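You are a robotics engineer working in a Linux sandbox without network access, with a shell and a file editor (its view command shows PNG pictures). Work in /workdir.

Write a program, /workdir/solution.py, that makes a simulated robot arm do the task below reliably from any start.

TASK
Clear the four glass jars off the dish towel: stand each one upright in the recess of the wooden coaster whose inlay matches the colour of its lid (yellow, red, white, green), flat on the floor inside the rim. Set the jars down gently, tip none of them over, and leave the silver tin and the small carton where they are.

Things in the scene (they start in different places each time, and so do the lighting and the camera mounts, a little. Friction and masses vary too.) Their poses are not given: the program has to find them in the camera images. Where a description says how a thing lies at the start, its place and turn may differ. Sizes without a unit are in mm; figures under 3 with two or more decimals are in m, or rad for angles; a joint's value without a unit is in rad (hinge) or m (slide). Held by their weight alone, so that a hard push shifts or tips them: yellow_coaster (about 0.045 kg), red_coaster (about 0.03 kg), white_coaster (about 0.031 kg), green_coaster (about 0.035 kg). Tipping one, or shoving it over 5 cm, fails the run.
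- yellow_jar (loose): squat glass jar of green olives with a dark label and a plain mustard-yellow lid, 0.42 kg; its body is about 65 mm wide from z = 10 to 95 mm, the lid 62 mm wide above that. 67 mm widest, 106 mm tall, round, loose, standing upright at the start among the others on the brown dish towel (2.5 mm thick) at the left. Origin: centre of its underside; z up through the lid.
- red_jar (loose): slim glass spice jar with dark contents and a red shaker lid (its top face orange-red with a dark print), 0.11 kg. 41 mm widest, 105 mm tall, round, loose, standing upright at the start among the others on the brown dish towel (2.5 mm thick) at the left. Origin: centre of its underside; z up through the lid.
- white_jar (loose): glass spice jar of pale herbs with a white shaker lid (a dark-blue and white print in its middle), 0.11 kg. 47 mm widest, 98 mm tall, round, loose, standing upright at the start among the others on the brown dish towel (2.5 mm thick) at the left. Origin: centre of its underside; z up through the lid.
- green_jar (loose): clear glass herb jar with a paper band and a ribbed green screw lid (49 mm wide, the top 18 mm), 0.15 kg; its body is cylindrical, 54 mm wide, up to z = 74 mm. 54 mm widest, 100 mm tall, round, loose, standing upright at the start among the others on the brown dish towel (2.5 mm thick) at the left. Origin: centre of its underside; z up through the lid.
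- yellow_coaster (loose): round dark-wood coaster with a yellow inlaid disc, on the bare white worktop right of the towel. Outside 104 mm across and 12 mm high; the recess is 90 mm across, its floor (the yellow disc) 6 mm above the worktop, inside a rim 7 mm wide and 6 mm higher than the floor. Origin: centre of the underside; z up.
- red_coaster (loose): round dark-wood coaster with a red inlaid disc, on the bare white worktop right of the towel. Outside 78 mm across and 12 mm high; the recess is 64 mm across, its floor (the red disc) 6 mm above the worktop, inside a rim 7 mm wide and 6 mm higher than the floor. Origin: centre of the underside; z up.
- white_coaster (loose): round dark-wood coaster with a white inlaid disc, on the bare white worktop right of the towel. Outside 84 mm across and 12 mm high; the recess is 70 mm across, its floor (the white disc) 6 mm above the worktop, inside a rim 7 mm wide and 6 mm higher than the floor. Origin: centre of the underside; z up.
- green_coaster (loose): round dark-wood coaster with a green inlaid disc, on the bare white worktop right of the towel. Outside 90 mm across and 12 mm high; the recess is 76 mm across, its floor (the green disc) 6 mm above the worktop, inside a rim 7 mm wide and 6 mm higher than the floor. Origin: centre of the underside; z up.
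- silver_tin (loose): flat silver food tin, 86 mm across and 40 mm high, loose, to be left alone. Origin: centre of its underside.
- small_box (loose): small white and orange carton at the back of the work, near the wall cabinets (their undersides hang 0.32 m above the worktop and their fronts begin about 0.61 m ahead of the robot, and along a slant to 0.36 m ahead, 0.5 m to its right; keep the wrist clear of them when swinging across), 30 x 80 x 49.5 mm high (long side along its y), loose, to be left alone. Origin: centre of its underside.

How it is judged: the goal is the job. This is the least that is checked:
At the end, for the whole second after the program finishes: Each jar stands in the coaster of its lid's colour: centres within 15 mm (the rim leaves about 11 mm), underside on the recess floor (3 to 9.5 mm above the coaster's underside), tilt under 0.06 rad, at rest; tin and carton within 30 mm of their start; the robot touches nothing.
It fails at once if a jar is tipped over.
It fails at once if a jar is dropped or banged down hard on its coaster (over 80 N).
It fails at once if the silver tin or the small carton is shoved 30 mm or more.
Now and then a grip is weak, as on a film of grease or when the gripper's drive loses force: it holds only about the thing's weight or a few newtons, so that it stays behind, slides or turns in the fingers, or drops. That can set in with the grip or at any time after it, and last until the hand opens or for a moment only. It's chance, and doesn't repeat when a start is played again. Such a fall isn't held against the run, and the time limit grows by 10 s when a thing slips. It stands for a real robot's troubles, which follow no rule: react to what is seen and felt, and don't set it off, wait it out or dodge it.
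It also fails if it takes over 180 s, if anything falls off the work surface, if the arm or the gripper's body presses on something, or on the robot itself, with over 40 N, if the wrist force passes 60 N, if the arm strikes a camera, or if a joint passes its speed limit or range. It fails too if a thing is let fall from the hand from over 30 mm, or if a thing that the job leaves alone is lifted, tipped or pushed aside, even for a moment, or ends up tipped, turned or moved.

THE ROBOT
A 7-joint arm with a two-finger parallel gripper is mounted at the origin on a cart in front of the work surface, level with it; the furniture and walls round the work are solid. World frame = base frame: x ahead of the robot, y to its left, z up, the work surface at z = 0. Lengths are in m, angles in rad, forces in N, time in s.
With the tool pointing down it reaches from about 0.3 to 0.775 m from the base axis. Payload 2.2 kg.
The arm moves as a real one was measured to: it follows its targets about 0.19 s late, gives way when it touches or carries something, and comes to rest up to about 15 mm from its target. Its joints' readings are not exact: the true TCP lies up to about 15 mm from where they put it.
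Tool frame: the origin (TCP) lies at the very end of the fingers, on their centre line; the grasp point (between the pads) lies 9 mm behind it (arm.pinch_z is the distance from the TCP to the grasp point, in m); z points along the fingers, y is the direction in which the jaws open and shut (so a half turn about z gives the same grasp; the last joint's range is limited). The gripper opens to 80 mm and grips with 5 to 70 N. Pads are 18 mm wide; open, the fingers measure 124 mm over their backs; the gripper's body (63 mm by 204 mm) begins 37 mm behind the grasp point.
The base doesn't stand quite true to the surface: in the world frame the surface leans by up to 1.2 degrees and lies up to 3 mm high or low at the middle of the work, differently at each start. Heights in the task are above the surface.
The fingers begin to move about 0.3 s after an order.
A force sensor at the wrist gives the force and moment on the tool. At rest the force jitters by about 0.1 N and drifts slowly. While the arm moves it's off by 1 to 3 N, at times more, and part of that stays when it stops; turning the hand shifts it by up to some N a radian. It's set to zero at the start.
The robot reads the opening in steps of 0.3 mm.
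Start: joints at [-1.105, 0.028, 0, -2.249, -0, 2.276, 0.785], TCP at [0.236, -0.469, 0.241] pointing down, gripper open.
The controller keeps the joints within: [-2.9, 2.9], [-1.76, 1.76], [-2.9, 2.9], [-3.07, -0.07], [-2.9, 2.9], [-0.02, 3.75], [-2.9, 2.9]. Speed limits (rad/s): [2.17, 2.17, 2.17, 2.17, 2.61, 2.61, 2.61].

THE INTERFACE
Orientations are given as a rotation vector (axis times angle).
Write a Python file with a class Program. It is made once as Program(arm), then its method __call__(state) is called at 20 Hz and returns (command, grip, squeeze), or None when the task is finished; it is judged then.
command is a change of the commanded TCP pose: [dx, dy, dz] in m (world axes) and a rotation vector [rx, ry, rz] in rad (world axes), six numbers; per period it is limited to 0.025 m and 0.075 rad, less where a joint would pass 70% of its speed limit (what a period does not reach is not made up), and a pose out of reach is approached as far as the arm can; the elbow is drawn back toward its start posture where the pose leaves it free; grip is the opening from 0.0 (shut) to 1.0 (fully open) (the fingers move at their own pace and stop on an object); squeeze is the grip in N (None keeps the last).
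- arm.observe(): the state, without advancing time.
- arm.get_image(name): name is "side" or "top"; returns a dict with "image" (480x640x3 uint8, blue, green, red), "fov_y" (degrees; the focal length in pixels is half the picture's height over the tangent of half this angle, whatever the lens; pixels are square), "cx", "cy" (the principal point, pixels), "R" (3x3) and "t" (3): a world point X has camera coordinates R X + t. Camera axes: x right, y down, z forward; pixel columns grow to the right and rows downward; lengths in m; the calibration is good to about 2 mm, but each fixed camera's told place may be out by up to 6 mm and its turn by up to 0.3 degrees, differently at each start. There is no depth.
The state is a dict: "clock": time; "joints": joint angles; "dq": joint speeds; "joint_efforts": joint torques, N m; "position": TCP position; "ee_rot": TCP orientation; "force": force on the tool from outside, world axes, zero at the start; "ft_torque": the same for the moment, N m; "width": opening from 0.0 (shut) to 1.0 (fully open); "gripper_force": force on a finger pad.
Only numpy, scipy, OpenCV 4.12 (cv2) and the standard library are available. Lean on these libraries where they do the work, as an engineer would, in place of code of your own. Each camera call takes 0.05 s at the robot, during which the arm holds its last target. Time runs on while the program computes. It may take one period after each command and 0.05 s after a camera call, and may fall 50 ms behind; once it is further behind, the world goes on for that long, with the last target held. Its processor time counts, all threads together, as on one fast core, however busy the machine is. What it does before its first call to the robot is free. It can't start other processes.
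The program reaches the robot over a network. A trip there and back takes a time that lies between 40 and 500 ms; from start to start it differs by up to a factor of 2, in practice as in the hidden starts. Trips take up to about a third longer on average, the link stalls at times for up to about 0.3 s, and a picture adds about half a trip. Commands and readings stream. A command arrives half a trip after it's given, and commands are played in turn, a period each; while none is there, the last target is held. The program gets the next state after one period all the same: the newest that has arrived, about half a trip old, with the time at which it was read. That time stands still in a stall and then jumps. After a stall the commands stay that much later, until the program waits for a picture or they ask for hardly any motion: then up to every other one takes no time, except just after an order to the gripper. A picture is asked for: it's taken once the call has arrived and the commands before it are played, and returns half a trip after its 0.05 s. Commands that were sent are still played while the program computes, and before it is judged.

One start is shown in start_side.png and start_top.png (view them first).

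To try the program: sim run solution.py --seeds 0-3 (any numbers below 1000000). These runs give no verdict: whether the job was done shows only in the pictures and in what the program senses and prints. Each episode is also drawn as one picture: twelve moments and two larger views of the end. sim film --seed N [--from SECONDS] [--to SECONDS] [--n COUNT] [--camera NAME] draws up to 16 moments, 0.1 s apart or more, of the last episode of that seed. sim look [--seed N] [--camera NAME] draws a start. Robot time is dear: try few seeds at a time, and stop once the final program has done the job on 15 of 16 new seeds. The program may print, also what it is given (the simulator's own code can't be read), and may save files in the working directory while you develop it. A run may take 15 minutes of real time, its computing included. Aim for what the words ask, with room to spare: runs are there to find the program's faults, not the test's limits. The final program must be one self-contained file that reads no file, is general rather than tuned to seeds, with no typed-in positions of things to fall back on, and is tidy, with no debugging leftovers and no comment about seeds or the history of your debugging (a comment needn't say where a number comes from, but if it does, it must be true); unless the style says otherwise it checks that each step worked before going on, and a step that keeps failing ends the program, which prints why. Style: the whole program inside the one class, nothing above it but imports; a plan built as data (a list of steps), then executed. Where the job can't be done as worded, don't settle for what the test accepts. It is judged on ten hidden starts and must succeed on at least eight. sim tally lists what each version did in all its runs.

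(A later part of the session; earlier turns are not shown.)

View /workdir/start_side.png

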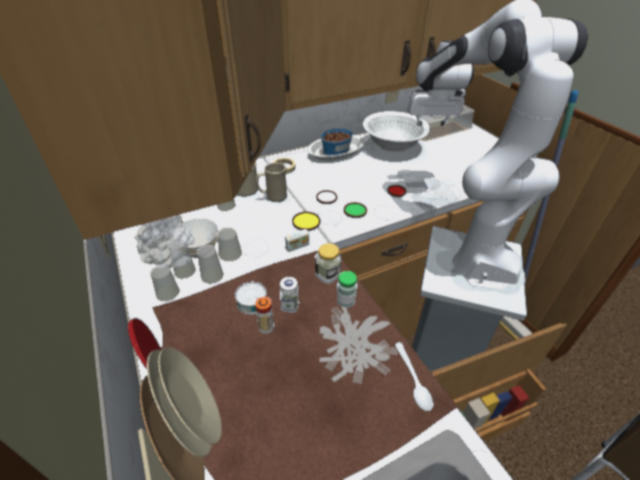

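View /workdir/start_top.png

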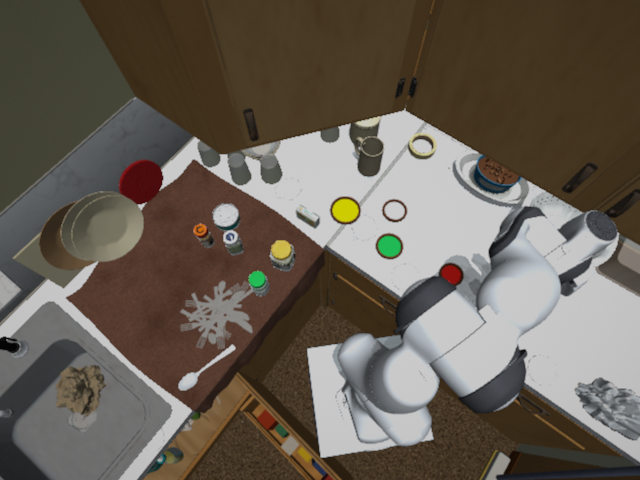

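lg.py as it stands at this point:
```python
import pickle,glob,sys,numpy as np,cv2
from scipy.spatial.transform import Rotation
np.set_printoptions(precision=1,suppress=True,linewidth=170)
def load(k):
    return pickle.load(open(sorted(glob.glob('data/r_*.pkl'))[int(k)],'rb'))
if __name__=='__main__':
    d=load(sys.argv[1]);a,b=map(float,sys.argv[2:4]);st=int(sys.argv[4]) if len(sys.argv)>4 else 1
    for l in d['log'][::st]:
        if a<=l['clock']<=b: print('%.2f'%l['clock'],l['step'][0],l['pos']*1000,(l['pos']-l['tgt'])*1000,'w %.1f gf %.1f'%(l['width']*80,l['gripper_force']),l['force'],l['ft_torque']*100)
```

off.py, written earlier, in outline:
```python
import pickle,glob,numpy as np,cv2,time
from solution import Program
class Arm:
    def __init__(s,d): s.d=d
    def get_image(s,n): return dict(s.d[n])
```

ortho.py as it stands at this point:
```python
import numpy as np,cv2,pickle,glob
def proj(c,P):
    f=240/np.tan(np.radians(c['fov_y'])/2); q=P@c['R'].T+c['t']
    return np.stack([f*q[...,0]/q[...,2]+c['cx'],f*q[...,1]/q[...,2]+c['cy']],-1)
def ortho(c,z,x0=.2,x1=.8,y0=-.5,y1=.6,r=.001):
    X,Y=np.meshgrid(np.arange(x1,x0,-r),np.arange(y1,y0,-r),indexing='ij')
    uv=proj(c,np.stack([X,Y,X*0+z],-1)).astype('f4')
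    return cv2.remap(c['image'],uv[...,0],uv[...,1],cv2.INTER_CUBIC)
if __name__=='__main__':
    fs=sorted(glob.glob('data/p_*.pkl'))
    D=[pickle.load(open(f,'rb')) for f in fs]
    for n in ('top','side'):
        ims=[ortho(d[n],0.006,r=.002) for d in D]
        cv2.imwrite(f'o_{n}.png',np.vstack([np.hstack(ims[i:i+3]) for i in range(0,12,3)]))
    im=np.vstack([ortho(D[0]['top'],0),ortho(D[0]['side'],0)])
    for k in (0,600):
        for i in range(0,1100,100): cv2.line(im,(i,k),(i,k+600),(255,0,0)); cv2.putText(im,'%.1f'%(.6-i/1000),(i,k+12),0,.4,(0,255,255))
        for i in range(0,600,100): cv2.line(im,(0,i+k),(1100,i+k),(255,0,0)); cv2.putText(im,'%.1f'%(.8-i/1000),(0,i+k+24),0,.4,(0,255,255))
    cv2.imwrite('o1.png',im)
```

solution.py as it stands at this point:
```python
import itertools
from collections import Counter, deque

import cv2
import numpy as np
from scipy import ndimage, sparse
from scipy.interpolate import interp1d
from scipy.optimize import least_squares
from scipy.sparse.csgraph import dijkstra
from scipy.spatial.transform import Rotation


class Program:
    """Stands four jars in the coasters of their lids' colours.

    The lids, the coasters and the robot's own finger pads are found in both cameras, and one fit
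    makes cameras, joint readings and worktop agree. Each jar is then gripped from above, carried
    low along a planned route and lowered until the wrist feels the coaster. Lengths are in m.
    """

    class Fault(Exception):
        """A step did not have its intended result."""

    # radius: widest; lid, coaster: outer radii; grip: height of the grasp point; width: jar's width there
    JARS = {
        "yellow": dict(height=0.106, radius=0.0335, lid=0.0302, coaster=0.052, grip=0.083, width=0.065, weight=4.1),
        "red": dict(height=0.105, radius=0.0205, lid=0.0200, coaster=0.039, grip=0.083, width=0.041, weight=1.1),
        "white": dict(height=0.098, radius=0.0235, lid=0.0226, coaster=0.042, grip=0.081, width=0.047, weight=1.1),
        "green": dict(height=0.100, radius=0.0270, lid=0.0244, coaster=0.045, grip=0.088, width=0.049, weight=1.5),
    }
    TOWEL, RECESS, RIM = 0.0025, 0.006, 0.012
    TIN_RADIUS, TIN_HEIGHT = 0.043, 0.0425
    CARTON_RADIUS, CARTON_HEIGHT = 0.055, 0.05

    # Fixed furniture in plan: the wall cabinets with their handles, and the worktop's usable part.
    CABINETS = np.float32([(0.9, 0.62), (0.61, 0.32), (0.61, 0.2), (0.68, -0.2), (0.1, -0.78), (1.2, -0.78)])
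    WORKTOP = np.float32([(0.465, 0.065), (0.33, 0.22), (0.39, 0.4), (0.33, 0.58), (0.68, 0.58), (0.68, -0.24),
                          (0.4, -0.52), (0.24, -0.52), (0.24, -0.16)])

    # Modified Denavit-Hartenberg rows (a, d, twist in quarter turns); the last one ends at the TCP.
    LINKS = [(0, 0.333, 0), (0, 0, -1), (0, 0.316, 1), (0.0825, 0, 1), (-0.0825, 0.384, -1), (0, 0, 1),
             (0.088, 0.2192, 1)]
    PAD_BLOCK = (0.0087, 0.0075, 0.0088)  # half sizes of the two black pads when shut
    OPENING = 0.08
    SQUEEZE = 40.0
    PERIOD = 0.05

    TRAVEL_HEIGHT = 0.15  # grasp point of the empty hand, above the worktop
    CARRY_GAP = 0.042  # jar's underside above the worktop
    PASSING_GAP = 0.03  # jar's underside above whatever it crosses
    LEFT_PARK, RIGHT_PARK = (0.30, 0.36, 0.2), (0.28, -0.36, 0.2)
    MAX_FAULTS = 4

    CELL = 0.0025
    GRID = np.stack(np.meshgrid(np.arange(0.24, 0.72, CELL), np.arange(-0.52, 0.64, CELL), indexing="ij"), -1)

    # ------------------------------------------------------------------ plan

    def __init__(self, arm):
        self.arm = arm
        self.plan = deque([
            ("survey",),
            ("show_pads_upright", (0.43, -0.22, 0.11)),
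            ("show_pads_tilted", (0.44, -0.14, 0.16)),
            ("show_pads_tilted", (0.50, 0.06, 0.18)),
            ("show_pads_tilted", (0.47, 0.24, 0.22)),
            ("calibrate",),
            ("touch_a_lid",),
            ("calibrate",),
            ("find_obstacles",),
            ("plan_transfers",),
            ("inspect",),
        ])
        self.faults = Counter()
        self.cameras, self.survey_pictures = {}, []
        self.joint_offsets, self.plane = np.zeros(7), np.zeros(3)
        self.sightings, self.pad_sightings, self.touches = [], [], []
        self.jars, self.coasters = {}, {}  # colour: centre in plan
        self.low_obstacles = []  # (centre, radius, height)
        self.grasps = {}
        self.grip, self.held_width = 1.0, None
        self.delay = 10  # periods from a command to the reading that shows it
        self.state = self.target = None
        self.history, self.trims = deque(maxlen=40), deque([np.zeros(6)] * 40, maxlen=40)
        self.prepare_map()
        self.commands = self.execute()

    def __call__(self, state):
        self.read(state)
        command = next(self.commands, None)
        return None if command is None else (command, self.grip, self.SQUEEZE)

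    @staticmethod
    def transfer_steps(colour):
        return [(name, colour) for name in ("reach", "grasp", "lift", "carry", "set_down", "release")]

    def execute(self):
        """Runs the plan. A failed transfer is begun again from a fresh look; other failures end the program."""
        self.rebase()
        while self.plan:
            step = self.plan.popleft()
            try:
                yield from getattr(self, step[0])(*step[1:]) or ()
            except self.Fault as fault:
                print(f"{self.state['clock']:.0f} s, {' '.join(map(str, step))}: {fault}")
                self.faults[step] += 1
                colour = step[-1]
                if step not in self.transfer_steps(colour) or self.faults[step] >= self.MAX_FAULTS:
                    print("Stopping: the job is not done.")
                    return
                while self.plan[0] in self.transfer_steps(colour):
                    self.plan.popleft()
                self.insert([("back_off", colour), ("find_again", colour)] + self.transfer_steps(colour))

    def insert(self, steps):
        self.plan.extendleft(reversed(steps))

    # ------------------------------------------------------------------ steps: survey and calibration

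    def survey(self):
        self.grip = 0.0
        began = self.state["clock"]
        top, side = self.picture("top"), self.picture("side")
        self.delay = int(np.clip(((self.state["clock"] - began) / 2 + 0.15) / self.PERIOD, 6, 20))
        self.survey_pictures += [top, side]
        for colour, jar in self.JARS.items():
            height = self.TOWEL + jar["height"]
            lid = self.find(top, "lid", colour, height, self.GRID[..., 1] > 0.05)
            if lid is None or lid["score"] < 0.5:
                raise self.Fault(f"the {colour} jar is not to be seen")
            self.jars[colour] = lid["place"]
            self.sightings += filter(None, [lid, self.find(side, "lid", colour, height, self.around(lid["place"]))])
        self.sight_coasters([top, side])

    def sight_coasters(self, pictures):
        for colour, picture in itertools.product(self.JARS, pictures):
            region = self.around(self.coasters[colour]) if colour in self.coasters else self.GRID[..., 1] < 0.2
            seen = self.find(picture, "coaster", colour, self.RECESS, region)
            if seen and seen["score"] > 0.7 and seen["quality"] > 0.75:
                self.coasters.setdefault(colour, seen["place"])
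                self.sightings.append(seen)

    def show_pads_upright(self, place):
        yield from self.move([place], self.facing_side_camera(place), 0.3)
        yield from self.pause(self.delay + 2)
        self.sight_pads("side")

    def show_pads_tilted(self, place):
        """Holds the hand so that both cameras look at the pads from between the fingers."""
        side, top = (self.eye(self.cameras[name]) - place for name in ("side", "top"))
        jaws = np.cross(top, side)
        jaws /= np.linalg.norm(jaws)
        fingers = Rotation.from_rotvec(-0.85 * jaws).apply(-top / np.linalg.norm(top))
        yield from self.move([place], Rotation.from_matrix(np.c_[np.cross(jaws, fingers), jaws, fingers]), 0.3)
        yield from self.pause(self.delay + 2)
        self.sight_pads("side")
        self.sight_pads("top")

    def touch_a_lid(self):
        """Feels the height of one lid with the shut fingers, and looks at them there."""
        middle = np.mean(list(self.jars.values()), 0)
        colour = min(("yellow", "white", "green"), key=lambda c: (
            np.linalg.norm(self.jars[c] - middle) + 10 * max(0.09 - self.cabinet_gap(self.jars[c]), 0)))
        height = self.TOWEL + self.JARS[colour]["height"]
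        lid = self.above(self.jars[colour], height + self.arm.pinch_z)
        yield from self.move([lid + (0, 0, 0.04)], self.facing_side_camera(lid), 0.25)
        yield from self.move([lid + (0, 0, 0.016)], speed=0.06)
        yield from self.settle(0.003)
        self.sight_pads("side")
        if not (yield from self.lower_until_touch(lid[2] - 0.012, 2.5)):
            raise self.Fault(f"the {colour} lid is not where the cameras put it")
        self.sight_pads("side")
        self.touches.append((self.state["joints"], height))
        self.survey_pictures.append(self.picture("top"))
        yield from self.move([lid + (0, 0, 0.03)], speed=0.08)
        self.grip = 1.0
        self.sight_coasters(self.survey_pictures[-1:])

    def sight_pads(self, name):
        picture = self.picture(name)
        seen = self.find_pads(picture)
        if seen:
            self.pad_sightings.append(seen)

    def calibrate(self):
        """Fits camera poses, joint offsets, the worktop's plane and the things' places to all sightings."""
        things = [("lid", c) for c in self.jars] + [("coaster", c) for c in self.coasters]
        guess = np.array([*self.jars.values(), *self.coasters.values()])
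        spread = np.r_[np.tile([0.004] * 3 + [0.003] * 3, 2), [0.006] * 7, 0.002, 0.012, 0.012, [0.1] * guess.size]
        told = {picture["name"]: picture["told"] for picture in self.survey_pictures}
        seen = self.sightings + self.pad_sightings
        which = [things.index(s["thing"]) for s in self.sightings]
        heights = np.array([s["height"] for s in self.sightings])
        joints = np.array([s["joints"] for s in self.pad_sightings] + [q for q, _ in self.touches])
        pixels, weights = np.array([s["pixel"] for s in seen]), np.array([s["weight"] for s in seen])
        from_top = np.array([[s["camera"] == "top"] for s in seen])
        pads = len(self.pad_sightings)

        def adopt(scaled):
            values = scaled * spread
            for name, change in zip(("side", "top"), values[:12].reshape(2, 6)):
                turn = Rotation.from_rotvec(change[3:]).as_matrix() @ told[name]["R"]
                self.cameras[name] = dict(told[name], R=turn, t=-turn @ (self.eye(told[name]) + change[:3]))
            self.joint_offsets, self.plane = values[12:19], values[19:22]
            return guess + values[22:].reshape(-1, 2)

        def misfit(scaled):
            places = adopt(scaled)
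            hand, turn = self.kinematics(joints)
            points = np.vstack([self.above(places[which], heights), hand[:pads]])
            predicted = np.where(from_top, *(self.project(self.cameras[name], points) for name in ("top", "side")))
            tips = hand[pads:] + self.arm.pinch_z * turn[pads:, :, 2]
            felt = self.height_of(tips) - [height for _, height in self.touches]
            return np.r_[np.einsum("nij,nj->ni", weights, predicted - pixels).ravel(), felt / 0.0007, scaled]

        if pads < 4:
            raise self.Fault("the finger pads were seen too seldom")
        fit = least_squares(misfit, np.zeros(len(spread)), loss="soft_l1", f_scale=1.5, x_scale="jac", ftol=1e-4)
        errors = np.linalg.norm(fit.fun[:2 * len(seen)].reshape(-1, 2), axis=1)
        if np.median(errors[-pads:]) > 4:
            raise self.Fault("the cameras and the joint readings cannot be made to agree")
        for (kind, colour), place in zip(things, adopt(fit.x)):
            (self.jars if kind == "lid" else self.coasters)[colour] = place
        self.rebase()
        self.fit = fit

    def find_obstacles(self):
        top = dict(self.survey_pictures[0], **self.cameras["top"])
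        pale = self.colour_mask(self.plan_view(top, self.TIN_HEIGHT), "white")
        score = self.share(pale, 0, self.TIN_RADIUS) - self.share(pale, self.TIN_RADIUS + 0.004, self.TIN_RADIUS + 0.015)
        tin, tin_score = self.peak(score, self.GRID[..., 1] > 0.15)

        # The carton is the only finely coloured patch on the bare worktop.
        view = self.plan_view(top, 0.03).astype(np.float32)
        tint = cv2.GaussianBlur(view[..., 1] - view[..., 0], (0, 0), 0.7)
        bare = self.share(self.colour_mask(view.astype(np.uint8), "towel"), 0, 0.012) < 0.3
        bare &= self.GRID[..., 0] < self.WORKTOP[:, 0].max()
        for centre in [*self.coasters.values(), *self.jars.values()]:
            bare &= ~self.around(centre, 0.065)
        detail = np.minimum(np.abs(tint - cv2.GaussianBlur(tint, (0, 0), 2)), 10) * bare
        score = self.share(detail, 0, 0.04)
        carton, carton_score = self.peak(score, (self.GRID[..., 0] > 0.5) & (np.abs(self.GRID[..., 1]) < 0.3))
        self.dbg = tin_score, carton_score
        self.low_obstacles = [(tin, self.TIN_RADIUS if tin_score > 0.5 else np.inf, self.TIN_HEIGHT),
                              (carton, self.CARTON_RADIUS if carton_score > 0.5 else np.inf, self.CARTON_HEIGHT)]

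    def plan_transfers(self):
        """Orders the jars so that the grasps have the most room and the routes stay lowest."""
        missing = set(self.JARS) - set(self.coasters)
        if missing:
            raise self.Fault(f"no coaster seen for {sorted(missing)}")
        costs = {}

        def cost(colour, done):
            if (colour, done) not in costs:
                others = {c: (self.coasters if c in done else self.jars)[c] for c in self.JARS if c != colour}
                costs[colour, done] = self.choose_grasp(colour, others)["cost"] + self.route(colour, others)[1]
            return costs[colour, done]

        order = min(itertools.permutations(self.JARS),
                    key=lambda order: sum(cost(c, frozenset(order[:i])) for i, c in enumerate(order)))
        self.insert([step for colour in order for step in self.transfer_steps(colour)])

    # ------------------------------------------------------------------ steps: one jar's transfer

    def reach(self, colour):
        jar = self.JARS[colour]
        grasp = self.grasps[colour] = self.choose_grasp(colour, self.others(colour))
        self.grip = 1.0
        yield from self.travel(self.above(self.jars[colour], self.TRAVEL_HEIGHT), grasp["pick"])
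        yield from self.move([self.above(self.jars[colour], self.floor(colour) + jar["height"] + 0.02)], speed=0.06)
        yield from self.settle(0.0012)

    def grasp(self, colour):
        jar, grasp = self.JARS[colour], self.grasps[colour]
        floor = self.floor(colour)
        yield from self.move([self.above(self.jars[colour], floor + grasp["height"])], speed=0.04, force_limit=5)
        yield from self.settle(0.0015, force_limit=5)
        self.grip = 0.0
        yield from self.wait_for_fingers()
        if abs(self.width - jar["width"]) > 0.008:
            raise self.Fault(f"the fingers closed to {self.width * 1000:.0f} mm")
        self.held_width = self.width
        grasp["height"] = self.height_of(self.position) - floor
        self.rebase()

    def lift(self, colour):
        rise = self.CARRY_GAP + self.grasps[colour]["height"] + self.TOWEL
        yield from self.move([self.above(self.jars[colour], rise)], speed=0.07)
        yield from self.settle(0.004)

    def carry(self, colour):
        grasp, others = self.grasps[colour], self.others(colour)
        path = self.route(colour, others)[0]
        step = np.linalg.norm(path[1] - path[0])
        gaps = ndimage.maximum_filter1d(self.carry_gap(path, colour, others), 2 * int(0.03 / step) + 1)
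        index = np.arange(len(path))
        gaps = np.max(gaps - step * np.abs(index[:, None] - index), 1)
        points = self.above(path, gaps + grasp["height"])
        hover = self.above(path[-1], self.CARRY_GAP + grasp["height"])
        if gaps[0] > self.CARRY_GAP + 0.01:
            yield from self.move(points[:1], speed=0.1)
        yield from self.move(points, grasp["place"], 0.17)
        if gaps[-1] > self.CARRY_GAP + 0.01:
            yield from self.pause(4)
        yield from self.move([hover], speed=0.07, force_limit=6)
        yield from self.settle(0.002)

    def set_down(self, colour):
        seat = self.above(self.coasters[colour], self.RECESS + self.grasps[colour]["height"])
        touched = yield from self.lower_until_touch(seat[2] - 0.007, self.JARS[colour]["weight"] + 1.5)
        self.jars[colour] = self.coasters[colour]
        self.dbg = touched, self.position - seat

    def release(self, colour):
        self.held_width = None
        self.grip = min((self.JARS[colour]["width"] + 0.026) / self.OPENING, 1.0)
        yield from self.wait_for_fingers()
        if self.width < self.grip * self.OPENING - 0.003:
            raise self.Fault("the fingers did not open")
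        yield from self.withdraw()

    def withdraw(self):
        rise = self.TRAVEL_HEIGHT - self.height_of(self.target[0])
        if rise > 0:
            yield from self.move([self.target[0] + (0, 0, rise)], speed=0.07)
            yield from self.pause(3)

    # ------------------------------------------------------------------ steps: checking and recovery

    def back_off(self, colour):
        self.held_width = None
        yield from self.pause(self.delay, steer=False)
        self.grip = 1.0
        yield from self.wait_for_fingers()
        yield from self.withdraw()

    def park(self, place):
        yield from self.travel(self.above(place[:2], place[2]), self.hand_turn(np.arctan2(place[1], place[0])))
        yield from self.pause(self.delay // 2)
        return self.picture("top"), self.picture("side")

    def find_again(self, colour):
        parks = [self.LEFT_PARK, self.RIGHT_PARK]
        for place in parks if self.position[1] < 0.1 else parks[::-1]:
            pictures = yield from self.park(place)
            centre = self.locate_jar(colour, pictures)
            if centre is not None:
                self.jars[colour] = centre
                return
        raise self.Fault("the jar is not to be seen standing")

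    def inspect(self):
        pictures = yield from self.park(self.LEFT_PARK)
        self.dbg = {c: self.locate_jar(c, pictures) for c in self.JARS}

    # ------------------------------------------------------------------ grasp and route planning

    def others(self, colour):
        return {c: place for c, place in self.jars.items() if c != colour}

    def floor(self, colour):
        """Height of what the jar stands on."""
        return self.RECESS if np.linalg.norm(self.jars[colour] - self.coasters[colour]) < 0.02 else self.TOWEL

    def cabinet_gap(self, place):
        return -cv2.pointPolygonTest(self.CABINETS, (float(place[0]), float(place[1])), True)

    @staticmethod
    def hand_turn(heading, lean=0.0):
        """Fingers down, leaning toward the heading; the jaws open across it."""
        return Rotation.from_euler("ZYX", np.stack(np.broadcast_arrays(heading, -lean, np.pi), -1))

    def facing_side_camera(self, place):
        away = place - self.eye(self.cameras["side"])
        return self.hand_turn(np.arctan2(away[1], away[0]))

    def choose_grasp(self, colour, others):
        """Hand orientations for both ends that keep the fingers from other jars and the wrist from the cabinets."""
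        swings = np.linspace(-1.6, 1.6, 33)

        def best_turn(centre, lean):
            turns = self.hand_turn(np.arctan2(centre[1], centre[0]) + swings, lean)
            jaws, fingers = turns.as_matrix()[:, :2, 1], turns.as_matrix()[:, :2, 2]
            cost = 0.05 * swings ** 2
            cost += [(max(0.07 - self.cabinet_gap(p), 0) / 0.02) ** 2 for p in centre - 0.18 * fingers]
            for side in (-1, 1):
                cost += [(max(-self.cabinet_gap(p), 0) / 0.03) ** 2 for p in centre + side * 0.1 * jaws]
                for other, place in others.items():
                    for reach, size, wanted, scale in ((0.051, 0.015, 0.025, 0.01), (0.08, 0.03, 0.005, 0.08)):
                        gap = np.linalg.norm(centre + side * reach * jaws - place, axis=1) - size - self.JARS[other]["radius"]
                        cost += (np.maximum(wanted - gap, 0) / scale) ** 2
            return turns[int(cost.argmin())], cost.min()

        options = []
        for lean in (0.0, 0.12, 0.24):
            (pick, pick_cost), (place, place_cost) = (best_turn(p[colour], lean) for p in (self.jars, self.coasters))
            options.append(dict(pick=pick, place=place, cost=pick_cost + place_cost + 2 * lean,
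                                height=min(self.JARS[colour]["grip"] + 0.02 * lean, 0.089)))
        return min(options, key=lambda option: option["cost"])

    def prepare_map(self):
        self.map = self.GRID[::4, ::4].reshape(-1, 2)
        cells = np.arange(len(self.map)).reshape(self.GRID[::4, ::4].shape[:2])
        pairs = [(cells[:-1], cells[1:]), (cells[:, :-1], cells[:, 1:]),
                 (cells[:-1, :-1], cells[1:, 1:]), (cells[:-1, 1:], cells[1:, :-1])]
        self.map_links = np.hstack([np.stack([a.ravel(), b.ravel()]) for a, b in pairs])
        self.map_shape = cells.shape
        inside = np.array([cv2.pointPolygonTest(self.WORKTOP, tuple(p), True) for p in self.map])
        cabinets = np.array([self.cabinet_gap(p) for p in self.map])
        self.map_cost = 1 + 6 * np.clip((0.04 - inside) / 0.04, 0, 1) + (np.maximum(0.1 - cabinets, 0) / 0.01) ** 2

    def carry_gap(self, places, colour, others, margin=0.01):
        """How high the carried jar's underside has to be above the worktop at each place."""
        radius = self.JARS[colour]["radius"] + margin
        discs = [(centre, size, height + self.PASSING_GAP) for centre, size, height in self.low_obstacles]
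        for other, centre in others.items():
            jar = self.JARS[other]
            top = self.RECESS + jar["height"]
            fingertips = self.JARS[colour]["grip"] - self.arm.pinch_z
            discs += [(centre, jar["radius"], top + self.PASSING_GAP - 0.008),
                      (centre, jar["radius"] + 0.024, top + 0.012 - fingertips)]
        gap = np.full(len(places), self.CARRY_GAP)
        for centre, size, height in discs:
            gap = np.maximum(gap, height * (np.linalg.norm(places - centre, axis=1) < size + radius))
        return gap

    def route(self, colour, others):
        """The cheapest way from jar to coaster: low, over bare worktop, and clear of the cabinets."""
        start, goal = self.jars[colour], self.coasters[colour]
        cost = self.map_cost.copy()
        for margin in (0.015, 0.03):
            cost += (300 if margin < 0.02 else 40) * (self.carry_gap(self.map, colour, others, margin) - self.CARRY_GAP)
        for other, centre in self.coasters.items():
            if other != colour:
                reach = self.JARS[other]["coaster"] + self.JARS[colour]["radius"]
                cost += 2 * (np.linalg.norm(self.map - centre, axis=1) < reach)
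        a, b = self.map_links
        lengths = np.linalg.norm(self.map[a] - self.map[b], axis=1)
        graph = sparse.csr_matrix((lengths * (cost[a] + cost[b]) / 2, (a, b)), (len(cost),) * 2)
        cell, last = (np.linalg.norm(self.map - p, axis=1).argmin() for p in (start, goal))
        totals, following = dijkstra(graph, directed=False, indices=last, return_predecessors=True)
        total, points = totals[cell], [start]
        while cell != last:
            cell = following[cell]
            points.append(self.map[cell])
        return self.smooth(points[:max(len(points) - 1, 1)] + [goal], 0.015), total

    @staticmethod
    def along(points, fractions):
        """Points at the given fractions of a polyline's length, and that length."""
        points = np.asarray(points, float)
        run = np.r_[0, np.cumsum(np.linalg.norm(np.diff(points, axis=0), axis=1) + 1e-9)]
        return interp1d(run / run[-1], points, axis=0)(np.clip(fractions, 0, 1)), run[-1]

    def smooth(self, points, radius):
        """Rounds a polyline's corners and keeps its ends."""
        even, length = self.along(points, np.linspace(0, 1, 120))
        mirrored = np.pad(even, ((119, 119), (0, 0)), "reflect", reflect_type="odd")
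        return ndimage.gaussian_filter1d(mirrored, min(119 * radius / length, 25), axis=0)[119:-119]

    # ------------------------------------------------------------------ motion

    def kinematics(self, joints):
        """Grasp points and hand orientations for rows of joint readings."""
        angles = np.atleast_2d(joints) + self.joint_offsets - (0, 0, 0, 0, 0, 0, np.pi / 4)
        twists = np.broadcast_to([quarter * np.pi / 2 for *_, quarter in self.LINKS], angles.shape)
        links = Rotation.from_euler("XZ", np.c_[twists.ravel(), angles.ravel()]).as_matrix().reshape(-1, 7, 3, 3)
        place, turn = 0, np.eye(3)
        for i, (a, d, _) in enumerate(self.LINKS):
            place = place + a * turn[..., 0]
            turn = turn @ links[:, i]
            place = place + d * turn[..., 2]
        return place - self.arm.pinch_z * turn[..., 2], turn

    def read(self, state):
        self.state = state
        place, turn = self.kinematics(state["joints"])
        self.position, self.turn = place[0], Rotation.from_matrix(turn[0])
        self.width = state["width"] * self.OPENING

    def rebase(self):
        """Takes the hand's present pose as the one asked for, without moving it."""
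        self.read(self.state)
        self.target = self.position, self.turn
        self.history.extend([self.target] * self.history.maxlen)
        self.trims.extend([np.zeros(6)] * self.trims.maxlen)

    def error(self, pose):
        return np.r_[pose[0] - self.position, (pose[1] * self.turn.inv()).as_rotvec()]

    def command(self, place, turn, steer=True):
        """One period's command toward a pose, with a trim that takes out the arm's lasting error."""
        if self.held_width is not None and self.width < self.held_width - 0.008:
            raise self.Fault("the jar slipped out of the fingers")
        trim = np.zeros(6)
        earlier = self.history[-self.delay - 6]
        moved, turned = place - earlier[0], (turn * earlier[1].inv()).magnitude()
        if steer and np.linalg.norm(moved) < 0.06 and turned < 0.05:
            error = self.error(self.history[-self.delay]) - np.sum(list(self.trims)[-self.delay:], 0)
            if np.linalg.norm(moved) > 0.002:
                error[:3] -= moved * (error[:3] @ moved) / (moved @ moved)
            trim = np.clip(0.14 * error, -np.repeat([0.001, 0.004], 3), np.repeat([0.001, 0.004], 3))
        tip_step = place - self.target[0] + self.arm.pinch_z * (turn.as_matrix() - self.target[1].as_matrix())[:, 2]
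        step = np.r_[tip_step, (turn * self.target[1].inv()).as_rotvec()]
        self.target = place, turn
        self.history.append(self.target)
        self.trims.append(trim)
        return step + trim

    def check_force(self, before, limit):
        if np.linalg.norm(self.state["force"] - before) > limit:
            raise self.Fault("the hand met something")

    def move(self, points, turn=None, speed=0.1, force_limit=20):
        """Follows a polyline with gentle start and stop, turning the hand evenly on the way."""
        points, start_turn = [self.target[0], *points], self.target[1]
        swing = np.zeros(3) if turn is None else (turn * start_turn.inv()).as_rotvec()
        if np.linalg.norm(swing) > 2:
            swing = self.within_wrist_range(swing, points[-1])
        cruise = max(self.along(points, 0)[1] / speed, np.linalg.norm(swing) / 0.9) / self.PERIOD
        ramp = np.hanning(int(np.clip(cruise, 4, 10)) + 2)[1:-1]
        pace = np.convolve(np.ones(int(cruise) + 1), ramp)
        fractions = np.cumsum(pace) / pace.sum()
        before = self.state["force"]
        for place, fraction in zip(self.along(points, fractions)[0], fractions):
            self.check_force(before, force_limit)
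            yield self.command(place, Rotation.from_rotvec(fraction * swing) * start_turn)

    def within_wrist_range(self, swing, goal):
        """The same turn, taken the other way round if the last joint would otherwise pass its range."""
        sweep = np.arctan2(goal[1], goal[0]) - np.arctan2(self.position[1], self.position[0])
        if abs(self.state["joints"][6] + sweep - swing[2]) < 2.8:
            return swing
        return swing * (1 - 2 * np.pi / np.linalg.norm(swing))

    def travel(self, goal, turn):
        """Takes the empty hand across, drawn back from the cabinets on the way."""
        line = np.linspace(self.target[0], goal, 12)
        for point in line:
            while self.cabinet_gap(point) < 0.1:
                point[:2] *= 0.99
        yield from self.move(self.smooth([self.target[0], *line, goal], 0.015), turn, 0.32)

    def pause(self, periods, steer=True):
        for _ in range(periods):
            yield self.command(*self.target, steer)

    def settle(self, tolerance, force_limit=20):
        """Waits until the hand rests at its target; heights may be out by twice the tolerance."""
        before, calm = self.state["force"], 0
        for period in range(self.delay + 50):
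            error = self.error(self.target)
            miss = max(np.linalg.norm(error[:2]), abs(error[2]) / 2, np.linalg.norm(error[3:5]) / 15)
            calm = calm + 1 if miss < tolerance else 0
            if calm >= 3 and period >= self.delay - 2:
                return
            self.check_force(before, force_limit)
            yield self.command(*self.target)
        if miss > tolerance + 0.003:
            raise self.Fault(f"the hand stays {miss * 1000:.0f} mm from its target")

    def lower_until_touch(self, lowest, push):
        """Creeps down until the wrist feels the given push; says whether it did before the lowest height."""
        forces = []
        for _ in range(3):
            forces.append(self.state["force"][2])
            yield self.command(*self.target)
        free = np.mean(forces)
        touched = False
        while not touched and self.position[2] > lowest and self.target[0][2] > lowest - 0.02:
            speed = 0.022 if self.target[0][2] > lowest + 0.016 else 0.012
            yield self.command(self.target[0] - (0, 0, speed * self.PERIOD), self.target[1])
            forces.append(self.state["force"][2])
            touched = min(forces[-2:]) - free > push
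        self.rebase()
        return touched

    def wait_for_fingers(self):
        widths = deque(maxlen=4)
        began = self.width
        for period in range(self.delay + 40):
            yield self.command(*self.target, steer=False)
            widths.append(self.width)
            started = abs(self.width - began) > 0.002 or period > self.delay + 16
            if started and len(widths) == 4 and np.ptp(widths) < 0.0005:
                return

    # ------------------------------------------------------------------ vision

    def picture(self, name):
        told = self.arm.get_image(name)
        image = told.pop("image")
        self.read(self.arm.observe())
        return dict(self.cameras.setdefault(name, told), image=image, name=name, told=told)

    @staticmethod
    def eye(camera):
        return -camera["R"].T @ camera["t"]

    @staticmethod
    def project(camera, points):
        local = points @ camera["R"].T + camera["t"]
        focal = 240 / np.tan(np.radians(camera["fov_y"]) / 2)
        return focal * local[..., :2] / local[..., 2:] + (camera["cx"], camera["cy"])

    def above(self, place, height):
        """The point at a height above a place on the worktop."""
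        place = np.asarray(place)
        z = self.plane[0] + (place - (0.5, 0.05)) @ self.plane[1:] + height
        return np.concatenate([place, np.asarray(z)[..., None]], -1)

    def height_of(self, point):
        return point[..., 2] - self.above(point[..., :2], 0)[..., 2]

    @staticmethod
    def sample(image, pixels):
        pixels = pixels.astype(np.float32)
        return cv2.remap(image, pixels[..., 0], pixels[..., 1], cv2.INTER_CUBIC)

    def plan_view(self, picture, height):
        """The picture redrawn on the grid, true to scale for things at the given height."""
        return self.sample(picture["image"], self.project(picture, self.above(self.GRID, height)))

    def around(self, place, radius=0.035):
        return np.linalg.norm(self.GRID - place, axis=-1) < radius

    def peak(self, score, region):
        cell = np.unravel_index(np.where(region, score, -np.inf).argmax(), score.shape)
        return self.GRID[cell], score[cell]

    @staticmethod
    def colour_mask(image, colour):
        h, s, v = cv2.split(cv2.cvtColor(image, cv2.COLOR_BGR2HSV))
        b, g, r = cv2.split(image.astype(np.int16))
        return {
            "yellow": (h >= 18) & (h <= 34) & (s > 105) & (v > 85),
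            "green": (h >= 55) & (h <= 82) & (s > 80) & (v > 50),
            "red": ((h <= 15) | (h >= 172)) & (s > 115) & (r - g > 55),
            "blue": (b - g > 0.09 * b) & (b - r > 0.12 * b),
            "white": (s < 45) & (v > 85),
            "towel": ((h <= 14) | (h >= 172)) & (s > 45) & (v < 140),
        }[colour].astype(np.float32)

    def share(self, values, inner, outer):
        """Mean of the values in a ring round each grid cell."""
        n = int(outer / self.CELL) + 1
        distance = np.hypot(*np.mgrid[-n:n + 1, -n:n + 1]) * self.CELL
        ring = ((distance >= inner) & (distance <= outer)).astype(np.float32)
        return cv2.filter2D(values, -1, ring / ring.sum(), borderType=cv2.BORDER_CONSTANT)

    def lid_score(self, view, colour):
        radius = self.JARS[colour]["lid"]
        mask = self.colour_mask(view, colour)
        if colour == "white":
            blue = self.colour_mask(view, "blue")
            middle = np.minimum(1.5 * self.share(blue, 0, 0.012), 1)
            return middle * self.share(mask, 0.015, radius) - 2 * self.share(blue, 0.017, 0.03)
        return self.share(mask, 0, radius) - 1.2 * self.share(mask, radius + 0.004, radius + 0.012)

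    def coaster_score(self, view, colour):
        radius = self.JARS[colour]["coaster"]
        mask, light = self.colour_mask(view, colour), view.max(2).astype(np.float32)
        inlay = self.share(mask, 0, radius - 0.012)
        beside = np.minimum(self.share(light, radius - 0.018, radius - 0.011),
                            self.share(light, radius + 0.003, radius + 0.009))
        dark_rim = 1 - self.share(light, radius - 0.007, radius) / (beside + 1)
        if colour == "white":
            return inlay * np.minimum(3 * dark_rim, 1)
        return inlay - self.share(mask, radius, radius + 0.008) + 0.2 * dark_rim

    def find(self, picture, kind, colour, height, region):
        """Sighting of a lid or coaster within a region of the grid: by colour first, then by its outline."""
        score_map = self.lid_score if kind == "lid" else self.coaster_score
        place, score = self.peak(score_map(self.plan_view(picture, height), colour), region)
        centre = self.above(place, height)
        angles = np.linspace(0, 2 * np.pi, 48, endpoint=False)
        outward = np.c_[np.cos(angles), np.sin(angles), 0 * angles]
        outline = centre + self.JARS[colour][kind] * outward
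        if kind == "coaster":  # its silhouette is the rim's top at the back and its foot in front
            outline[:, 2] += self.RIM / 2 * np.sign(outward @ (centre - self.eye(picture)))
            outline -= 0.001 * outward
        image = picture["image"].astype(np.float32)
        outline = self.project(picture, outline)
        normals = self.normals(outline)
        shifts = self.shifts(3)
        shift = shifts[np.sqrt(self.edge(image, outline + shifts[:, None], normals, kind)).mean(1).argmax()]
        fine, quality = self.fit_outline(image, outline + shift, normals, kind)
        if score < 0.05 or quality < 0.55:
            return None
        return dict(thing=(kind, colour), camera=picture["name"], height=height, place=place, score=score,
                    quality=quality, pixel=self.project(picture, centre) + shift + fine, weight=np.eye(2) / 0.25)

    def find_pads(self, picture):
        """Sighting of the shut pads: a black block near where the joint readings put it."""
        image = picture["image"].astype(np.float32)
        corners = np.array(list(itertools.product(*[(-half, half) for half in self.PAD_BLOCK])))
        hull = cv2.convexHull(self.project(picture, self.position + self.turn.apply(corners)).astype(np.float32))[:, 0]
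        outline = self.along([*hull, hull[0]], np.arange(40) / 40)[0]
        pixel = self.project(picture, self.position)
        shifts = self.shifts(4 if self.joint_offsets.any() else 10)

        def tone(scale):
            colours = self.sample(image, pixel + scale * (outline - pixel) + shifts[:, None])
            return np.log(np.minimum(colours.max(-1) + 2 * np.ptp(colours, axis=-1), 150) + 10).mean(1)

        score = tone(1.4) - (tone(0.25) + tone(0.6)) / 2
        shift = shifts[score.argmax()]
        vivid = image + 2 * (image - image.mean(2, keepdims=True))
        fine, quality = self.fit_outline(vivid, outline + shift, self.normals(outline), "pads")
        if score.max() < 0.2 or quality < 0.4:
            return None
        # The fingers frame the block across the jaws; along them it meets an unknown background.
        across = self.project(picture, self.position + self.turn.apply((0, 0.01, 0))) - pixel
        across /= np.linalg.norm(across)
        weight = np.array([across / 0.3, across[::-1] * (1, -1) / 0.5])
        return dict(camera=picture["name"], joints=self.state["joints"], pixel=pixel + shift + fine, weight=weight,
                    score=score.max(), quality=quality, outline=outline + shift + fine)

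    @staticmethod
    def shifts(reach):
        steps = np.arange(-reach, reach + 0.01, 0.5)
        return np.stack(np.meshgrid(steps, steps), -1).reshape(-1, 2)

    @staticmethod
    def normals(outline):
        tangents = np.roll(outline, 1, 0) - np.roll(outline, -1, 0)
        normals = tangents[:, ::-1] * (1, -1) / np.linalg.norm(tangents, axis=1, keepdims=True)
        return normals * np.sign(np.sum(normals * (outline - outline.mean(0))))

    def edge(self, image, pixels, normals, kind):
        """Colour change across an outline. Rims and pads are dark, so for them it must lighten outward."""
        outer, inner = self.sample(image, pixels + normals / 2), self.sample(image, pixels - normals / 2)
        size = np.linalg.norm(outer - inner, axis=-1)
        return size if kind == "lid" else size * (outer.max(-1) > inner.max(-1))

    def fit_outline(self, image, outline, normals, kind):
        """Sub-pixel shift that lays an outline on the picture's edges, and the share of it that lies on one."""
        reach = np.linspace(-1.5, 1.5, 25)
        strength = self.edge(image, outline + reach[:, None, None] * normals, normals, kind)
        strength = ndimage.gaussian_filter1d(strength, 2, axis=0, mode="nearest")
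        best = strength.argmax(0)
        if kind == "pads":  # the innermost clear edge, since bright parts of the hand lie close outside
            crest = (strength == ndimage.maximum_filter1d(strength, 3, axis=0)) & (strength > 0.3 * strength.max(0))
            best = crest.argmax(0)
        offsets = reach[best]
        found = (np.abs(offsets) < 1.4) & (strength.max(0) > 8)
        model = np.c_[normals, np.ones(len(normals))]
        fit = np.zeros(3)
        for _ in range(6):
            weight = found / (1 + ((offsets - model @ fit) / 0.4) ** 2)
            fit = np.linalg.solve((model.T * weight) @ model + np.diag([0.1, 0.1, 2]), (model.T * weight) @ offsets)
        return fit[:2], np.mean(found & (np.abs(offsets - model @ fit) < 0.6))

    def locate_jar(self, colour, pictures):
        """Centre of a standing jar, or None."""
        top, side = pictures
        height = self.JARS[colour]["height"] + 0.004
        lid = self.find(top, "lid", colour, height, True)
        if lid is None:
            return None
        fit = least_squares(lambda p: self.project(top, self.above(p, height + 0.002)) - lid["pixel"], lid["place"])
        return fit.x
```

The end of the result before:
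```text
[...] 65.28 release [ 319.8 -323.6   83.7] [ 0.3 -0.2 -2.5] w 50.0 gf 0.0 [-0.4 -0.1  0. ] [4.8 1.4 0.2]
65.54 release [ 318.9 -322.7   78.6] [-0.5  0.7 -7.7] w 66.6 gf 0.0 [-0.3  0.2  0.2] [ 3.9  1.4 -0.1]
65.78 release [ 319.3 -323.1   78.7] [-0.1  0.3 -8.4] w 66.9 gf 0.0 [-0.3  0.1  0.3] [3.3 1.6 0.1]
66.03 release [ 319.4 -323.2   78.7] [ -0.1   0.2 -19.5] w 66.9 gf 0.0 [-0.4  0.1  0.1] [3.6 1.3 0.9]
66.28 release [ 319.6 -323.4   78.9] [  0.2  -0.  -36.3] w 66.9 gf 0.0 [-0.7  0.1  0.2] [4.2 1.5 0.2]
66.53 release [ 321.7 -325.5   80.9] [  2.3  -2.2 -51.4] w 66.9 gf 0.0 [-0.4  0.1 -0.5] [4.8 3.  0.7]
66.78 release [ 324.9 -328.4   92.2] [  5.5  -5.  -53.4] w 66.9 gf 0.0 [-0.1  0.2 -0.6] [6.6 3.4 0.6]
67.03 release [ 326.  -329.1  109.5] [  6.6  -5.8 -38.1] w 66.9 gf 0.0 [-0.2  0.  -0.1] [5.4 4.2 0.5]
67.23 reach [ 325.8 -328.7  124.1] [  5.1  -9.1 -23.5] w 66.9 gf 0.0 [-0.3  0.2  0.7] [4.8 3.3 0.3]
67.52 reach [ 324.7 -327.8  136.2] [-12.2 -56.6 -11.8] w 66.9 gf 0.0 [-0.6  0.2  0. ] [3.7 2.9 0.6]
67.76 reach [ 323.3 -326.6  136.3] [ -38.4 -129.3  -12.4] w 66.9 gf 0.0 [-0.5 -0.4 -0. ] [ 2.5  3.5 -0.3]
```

```bash
cd /workdir; python3 - <<'E'
s=open('solution.py').read()
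def rep(a,b,n=1):
    global s
    assert s.count(a)==n,(a,s.count(a)); s=s.replace(a,b)
def between(a,b,new):
    global s
    i=s.index(a);j=s.index(b,i) if b else len(s); s=s[:i]+new+s[j:]
rep('''    # radius: widest; lid, coaster: outer radii; grip: height of the grasp point; width: jar's width there
''','''    # radius: widest; lid, coaster: outer radii; grip: height of the grasp point; width: jar's width there.
    # The yellow jar's body is a rounded square, 76 mm over its corners, so it is held by its round lid.
''')
rep('radius=0.0335, lid=0.0302, coaster=0.052, grip=0.083, width=0.065','radius=0.0380, lid=0.0302, coaster=0.052, grip=0.100, width=0.062')
rep('TRAVEL_HEIGHT = 0.15 ','TRAVEL_HEIGHT = 0.16 ')
rep("    MAX_FAULTS = 4\n","    SEATED = 0.007  # greatest offset of a jar from its coaster's centre\n    MAX_FAULTS = 4\n    LAST_RETRY = 150.0  # s; later than this a jar that looks seated is left alone\n")
rep("        self.low_obstacles = []","        self.floors = dict.fromkeys(self.JARS, self.TOWEL)  # colour: height of what the jar stands on\n        self.low_obstacles = []")
rep('''[("back_off", colour), ("find_again", colour)] + self.transfer_steps(colour))''','''[("back_off", colour), ("find_again", colour)])''')
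between('    def reach(self','    def carry(self','''    def reach(self, colour):
        grasp = self.grasps[colour] = self.choose_grasp(colour, self.others(colour))
        self.grip = 1.0
        yield from self.travel(self.above(self.jars[colour], self.TRAVEL_HEIGHT), grasp["pick"])
        yield from self.pause(2)
        lid = self.floors[colour] + self.JARS[colour]["height"]
        yield from self.move([self.above(self.jars[colour], lid + 0.022)], speed=0.06)
        yield from self.settle(0.002)

    def grasp(self, colour):
        jar, grasp, centre = self.JARS[colour], self.grasps[colour], self.jars[colour]
        yield from self.move([self.above(centre, self.floors[colour] + grasp["height"])], speed=0.04, force_limit=5)
        yield from self.settle(0.0012, force_limit=5)
        for attempt in range(3):
            if attempt:
                print(f"{self.state['clock']:.0f} s: the grip on the {colour} jar is weak, gripping again")
                yield from self.set_fingers(jar["width"] + 0.014)
            yield from self.set_fingers(0)
            if abs(self.width - jar["width"]) > 0.008:
                raise self.Fault(f"the fingers closed to {self.width * 1000:.0f} mm")
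            if self.state["gripper_force"] > 0.6 * self.SQUEEZE:
                break
        self.held_width = self.width
        # The jaws centre the jar across them, but not along the pads.
        along_pads = self.turn.apply((1, 0, 0))[:2]
        grasp["offset"] = (centre - self.position[:2]) @ along_pads
        grasp["height"] = self.height_of(self.position) - self.floors[colour]
        self.rebase()

    def lift(self, colour):
        """Lifts until a jar that stayed behind would be clear of the fingers, and waits to feel that it came."""
        yield from self.move([self.target[0] + (0, 0, self.CARRY_GAP + 0.006)], speed=0.07)
        yield from self.pause(self.delay, steer=False)

''')
rep('''        hover = self.above(path[-1], self.CARRY_GAP + grasp["height"])
''','''        centred = path[-1] - grasp["offset"] * grasp["place"].apply((1, 0, 0))[:2]
''')
rep('''        yield from self.move([hover], speed=0.07, force_limit=6)
        yield from self.settle(0.002)''','''        yield from self.move([self.above(centred, self.CARRY_GAP + grasp["height"])], speed=0.07, force_limit=6)
        yield from self.settle(0.003)''')
between('    def set_down','    def withdraw','''    def set_down(self, colour):
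        seat = self.above(self.coasters[colour], self.RECESS + self.grasps[colour]["height"])[2]
        if not (yield from self.lower_until_touch(seat - 0.007, self.JARS[colour]["weight"] + 1.5)):
            raise self.Fault("the coaster's floor was not felt")
        if 0.0035 < self.position[2] - seat < 0.009:  # earlier still, the jar has slid down in the fingers
            raise self.Fault("the jar may be standing on the rim")
        self.jars[colour], self.floors[colour] = self.coasters[colour], self.RECESS

    def release(self, colour):
        self.held_width = None
        yield from self.set_fingers(self.JARS[colour]["width"] + 0.03)
        if self.width < self.grip * self.OPENING - 0.003:
            raise self.Fault("the fingers did not open")
        yield from self.withdraw()

''')
between('    def back_off','    def park','''    def back_off(self, colour):
        """Gets the hand clear, first putting down whatever it still holds."""
        held_width, self.held_width = self.held_width, None
        yield from self.pause(self.delay, steer=False)
        if held_width and self.width > held_width - 0.008 and self.plan_step != "set_down":
            ground = self.above(self.position[:2], self.grasps[colour]["height"])[2]
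            yield from self.lower_until_touch(ground - 0.004, self.JARS[colour]["weight"] + 1.5)
        if self.width > 0.02:
            yield from self.set_fingers(self.OPENING)
        yield from self.withdraw()

'''.replace(' and self.plan_step != "set_down"',' and lifted').replace('''        if held_width and''','''        lifted = self.height_of(self.position) > self.grasps[colour]["height"] + self.RIM + 0.004
        if held_width and'''))
between('    def find_again','    # ------------------------------------------------------------------ grasp and route','''    def find_again(self, colour):
        """Looks for a jar that is not where it should be, and plans its transfer anew."""
        parks = [self.LEFT_PARK, self.RIGHT_PARK]
        for place in parks if self.position[1] < 0.1 else parks[::-1]:
            pictures = yield from self.park(place)
            self.update_coasters(pictures[0])
            if self.locate_jar(colour, pictures, True):
                if not self.seated(colour) or self.state["clock"] < self.LAST_RETRY:
                    self.insert(self.transfer_steps(colour))
                return
        raise self.Fault("the jar is not to be seen standing")

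    def inspect(self):
        """Checks from the cameras that every jar stands in its coaster, and has a stray one put right."""
        pictures = yield from self.park(self.LEFT_PARK)
        for colour, coaster in self.coasters.items():
            found = self.locate_jar(colour, pictures, self.around(coaster))
            if found and self.seated(colour):
                continue
            self.faults["inspect", colour] += 1
            if self.faults["inspect", colour] > 2 or self.state["clock"] > self.LAST_RETRY:
                raise self.Fault(f"the {colour} jar is not seen seated in its coaster")
            print(f"{self.state['clock']:.0f} s: the {colour} jar is not seen seated, putting it right")
            self.insert([("find_again", colour), ("inspect",)])
            return
        print("All four jars stand in their coasters.")

    def seated(self, colour):
        return np.linalg.norm(self.jars[colour] - self.coasters[colour]) < self.SEATED

''')
between('    def floor(self','    def cabinet_gap','')
rep('''if step not in self.transfer_steps(colour) or''','''if step not in self.transfer_steps(colour) or''')
rep('''height=min(self.JARS[colour]["grip"] + 0.02 * lean, 0.089)''','''height=max(self.JARS[colour]["grip"], 0.081 + 0.025 * lean)''')
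rep("np.linalg.norm(swing) / 0.9)","np.linalg.norm(swing) / 0.7)")
rep('''        if steer and np''','''        if steer and self.fresh and np''')
rep('''        self.read(state)
        command =''','''        self.fresh = self.state is None or state["clock"] > self.state["clock"]
        self.read(state)
        command =''')
rep("        self.state = self.target = None\n","        self.state = self.target = None\n        self.fresh = True  # false while the link stalls\n")
rep("-np.repeat([0.001, 0.004], 3), np.repeat([0.001, 0.004], 3))","-self.MAX_TRIM, self.MAX_TRIM)")
rep("    PERIOD = 0.05\n","    PERIOD = 0.05\n    MAX_TRIM = np.repeat([0.0007, 0.004], 3)  # per period\n")
rep("range(self.delay + 50)","range(self.delay + 70)")
rep('''        self.rebase()
        return touched
''','''        self.rebase()
        overrun = self.delay * self.PERIOD * 0.012  # sent while the touch was on its way
        yield from self.move([self.target[0] + (0, 0, overrun)], speed=0.1, steer=False)
        self.rebase()
        return touched
''')
rep("speed=0.1, force_limit=20):","speed=0.1, force_limit=20, steer=True):")
rep("Rotation.from_rotvec(fraction * swing) * start_turn)","Rotation.from_rotvec(fraction * swing) * start_turn, steer)")
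rep('''    def wait_for_fingers(self):
        widths = deque(maxlen=4)
        began = self.width
''','''    def set_fingers(self, width):
        """Orders an opening and waits for the fingers to stop."""
        self.grip = min(width / self.OPENING, 1.0)
        widths, began = deque(maxlen=4), self.width
''')
rep('''            widths.append(self.width)
''','''            if self.fresh:
                widths.append(self.width)
''')
between('    def locate_jar',None,'''    def locate_jar(self, colour, pictures, region):
        """Updates a jar's place and floor height if it is seen standing within the region; says whether it is."""
        top, side = pictures
        height = self.JARS[colour]["height"]
        lid = self.find(top, "lid", colour, height + 0.004, region)
        if lid is None or lid["score"] < 0.45:
            return False

        def triangulate(views):
            def misfit(p):
                point = self.above(p[:2], height + p[2])
                errors = [self.project(picture, point) - seen["pixel"] for picture, seen in views]
                return np.r_[np.ravel(errors) / 0.25, (p[2] - 0.004) / 0.004]
            return least_squares(misfit, np.r_[lid["place"], 0.004], x_scale="jac")

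        fit = triangulate([(top, lid)])
        second = self.find(side, "lid", colour, height + 0.004, self.around(fit.x[:2], 0.015))
        both = second and triangulate([(top, lid), (side, second)])
        if both and both.cost < 12:
            fit = both
        elif lid["score"] < 0.7:
            return False
        self.jars[colour], self.floors[colour] = fit.x[:2], np.clip(fit.x[2], 0, self.RIM)
        self.dbg2 = colour, lid["score"], lid["quality"], second and second["quality"], both and both.cost, fit.x[2]
        return True

    def update_coasters(self, top):
        """Takes up the new place of any empty coaster that has been nudged."""
        for colour, known in self.coasters.items():
            seen = self.find(top, "coaster", colour, self.RECESS, self.around(known, 0.05))
            if seen and seen["score"] > 0.9 and seen["quality"] > 0.85:
                fit = least_squares(lambda p: self.project(top, self.above(p, self.RECESS)) - seen["pixel"], known)
                if np.linalg.norm(fit.x - known) > 0.002:
                    self.coasters[colour] = fit.x
''')
open('solution.py','w').write(s)
E
cat > t5.py <<'E'
from lg import *
from off import *
import glob
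# white lid: outer circle vs print circle
def circ(p,pic,place,h,r):
    c=p.above(place,h);a=np.linspace(0,2*np.pi,48,endpoint=False)
    ol=p.project(pic,c+r*np.c_[np.cos(a),np.sin(a),0*a]);n=p.normals(ol);im=pic['image'].astype('f4');sh=p.shifts(2)
    s=sh[np.sqrt(p.edge(im,ol+sh[:,None],n,'lid' if r>.02 else 'coaster')).mean(1).argmax()];f,q=p.fit_outline(im,ol+s,n,'lid' if r>.02 else 'coaster');return s+f,q
for f in sorted(glob.glob('data/p_*.pkl')):
    a=Arm(pickle.load(open(f,'rb')));p=Program(a);p.read(a.observe());p.survey()
    o=[]
    for s in p.sightings:
        if s['thing']==('lid','white'):
            pic=p.survey_pictures[s['camera']=='side'];A,qa=circ(p,pic,s['place'],.1,.0226);B,qb=circ(p,pic,s['place'],.1,.012);o+=[*(A-B),qa,qb]
    print(np.array2string(np.array(o),precision=2))
d=load(-2);cv2.imwrite('o1.png',np.hstack([cv2.resize(q['image'],None,fx=1.45,fy=1.45,interpolation=cv2.INTER_CUBIC) for q in d['pics'][-2:]]))
E
python3 t5.py
```

View /workdir/o1.png

```text
[-0.32  0.2   0.79  1.    0.25  0.19  0.71  1.  ]
[ 0.11  0.1   0.98  1.   -0.27  0.04  0.98  1.  ]
[-0.01 -0.02  1.    1.   -0.18  0.05  0.98  1.  ]
[0.03 0.18 1.   1.   0.13 0.03 0.98 1.  ]
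[-0.03 -0.03  0.98  1.   -0.22  0.26  0.88  1.  ]
[ 0.14  0.03  1.    1.   -0.3   0.2   0.9   1.  ]
[ 0.05 -0.01  0.98  1.    0.19  0.21  1.    1.  ]
[ 0.04  0.15  0.98  1.   -0.03  0.07  1.    1.  ]
[-0.02 -0.01  0.98  1.    0.16  0.29  0.88  1.  ]
[ 0.01 -0.06  0.96  1.   -0.11  0.18  1.    1.  ]
[-0.05  0.1   1.    1.   -0.01  0.14  1.    1.  ]
[-0.05 -0.06  1.    1.   -0.11  0.18  0.79  1.  ]
```

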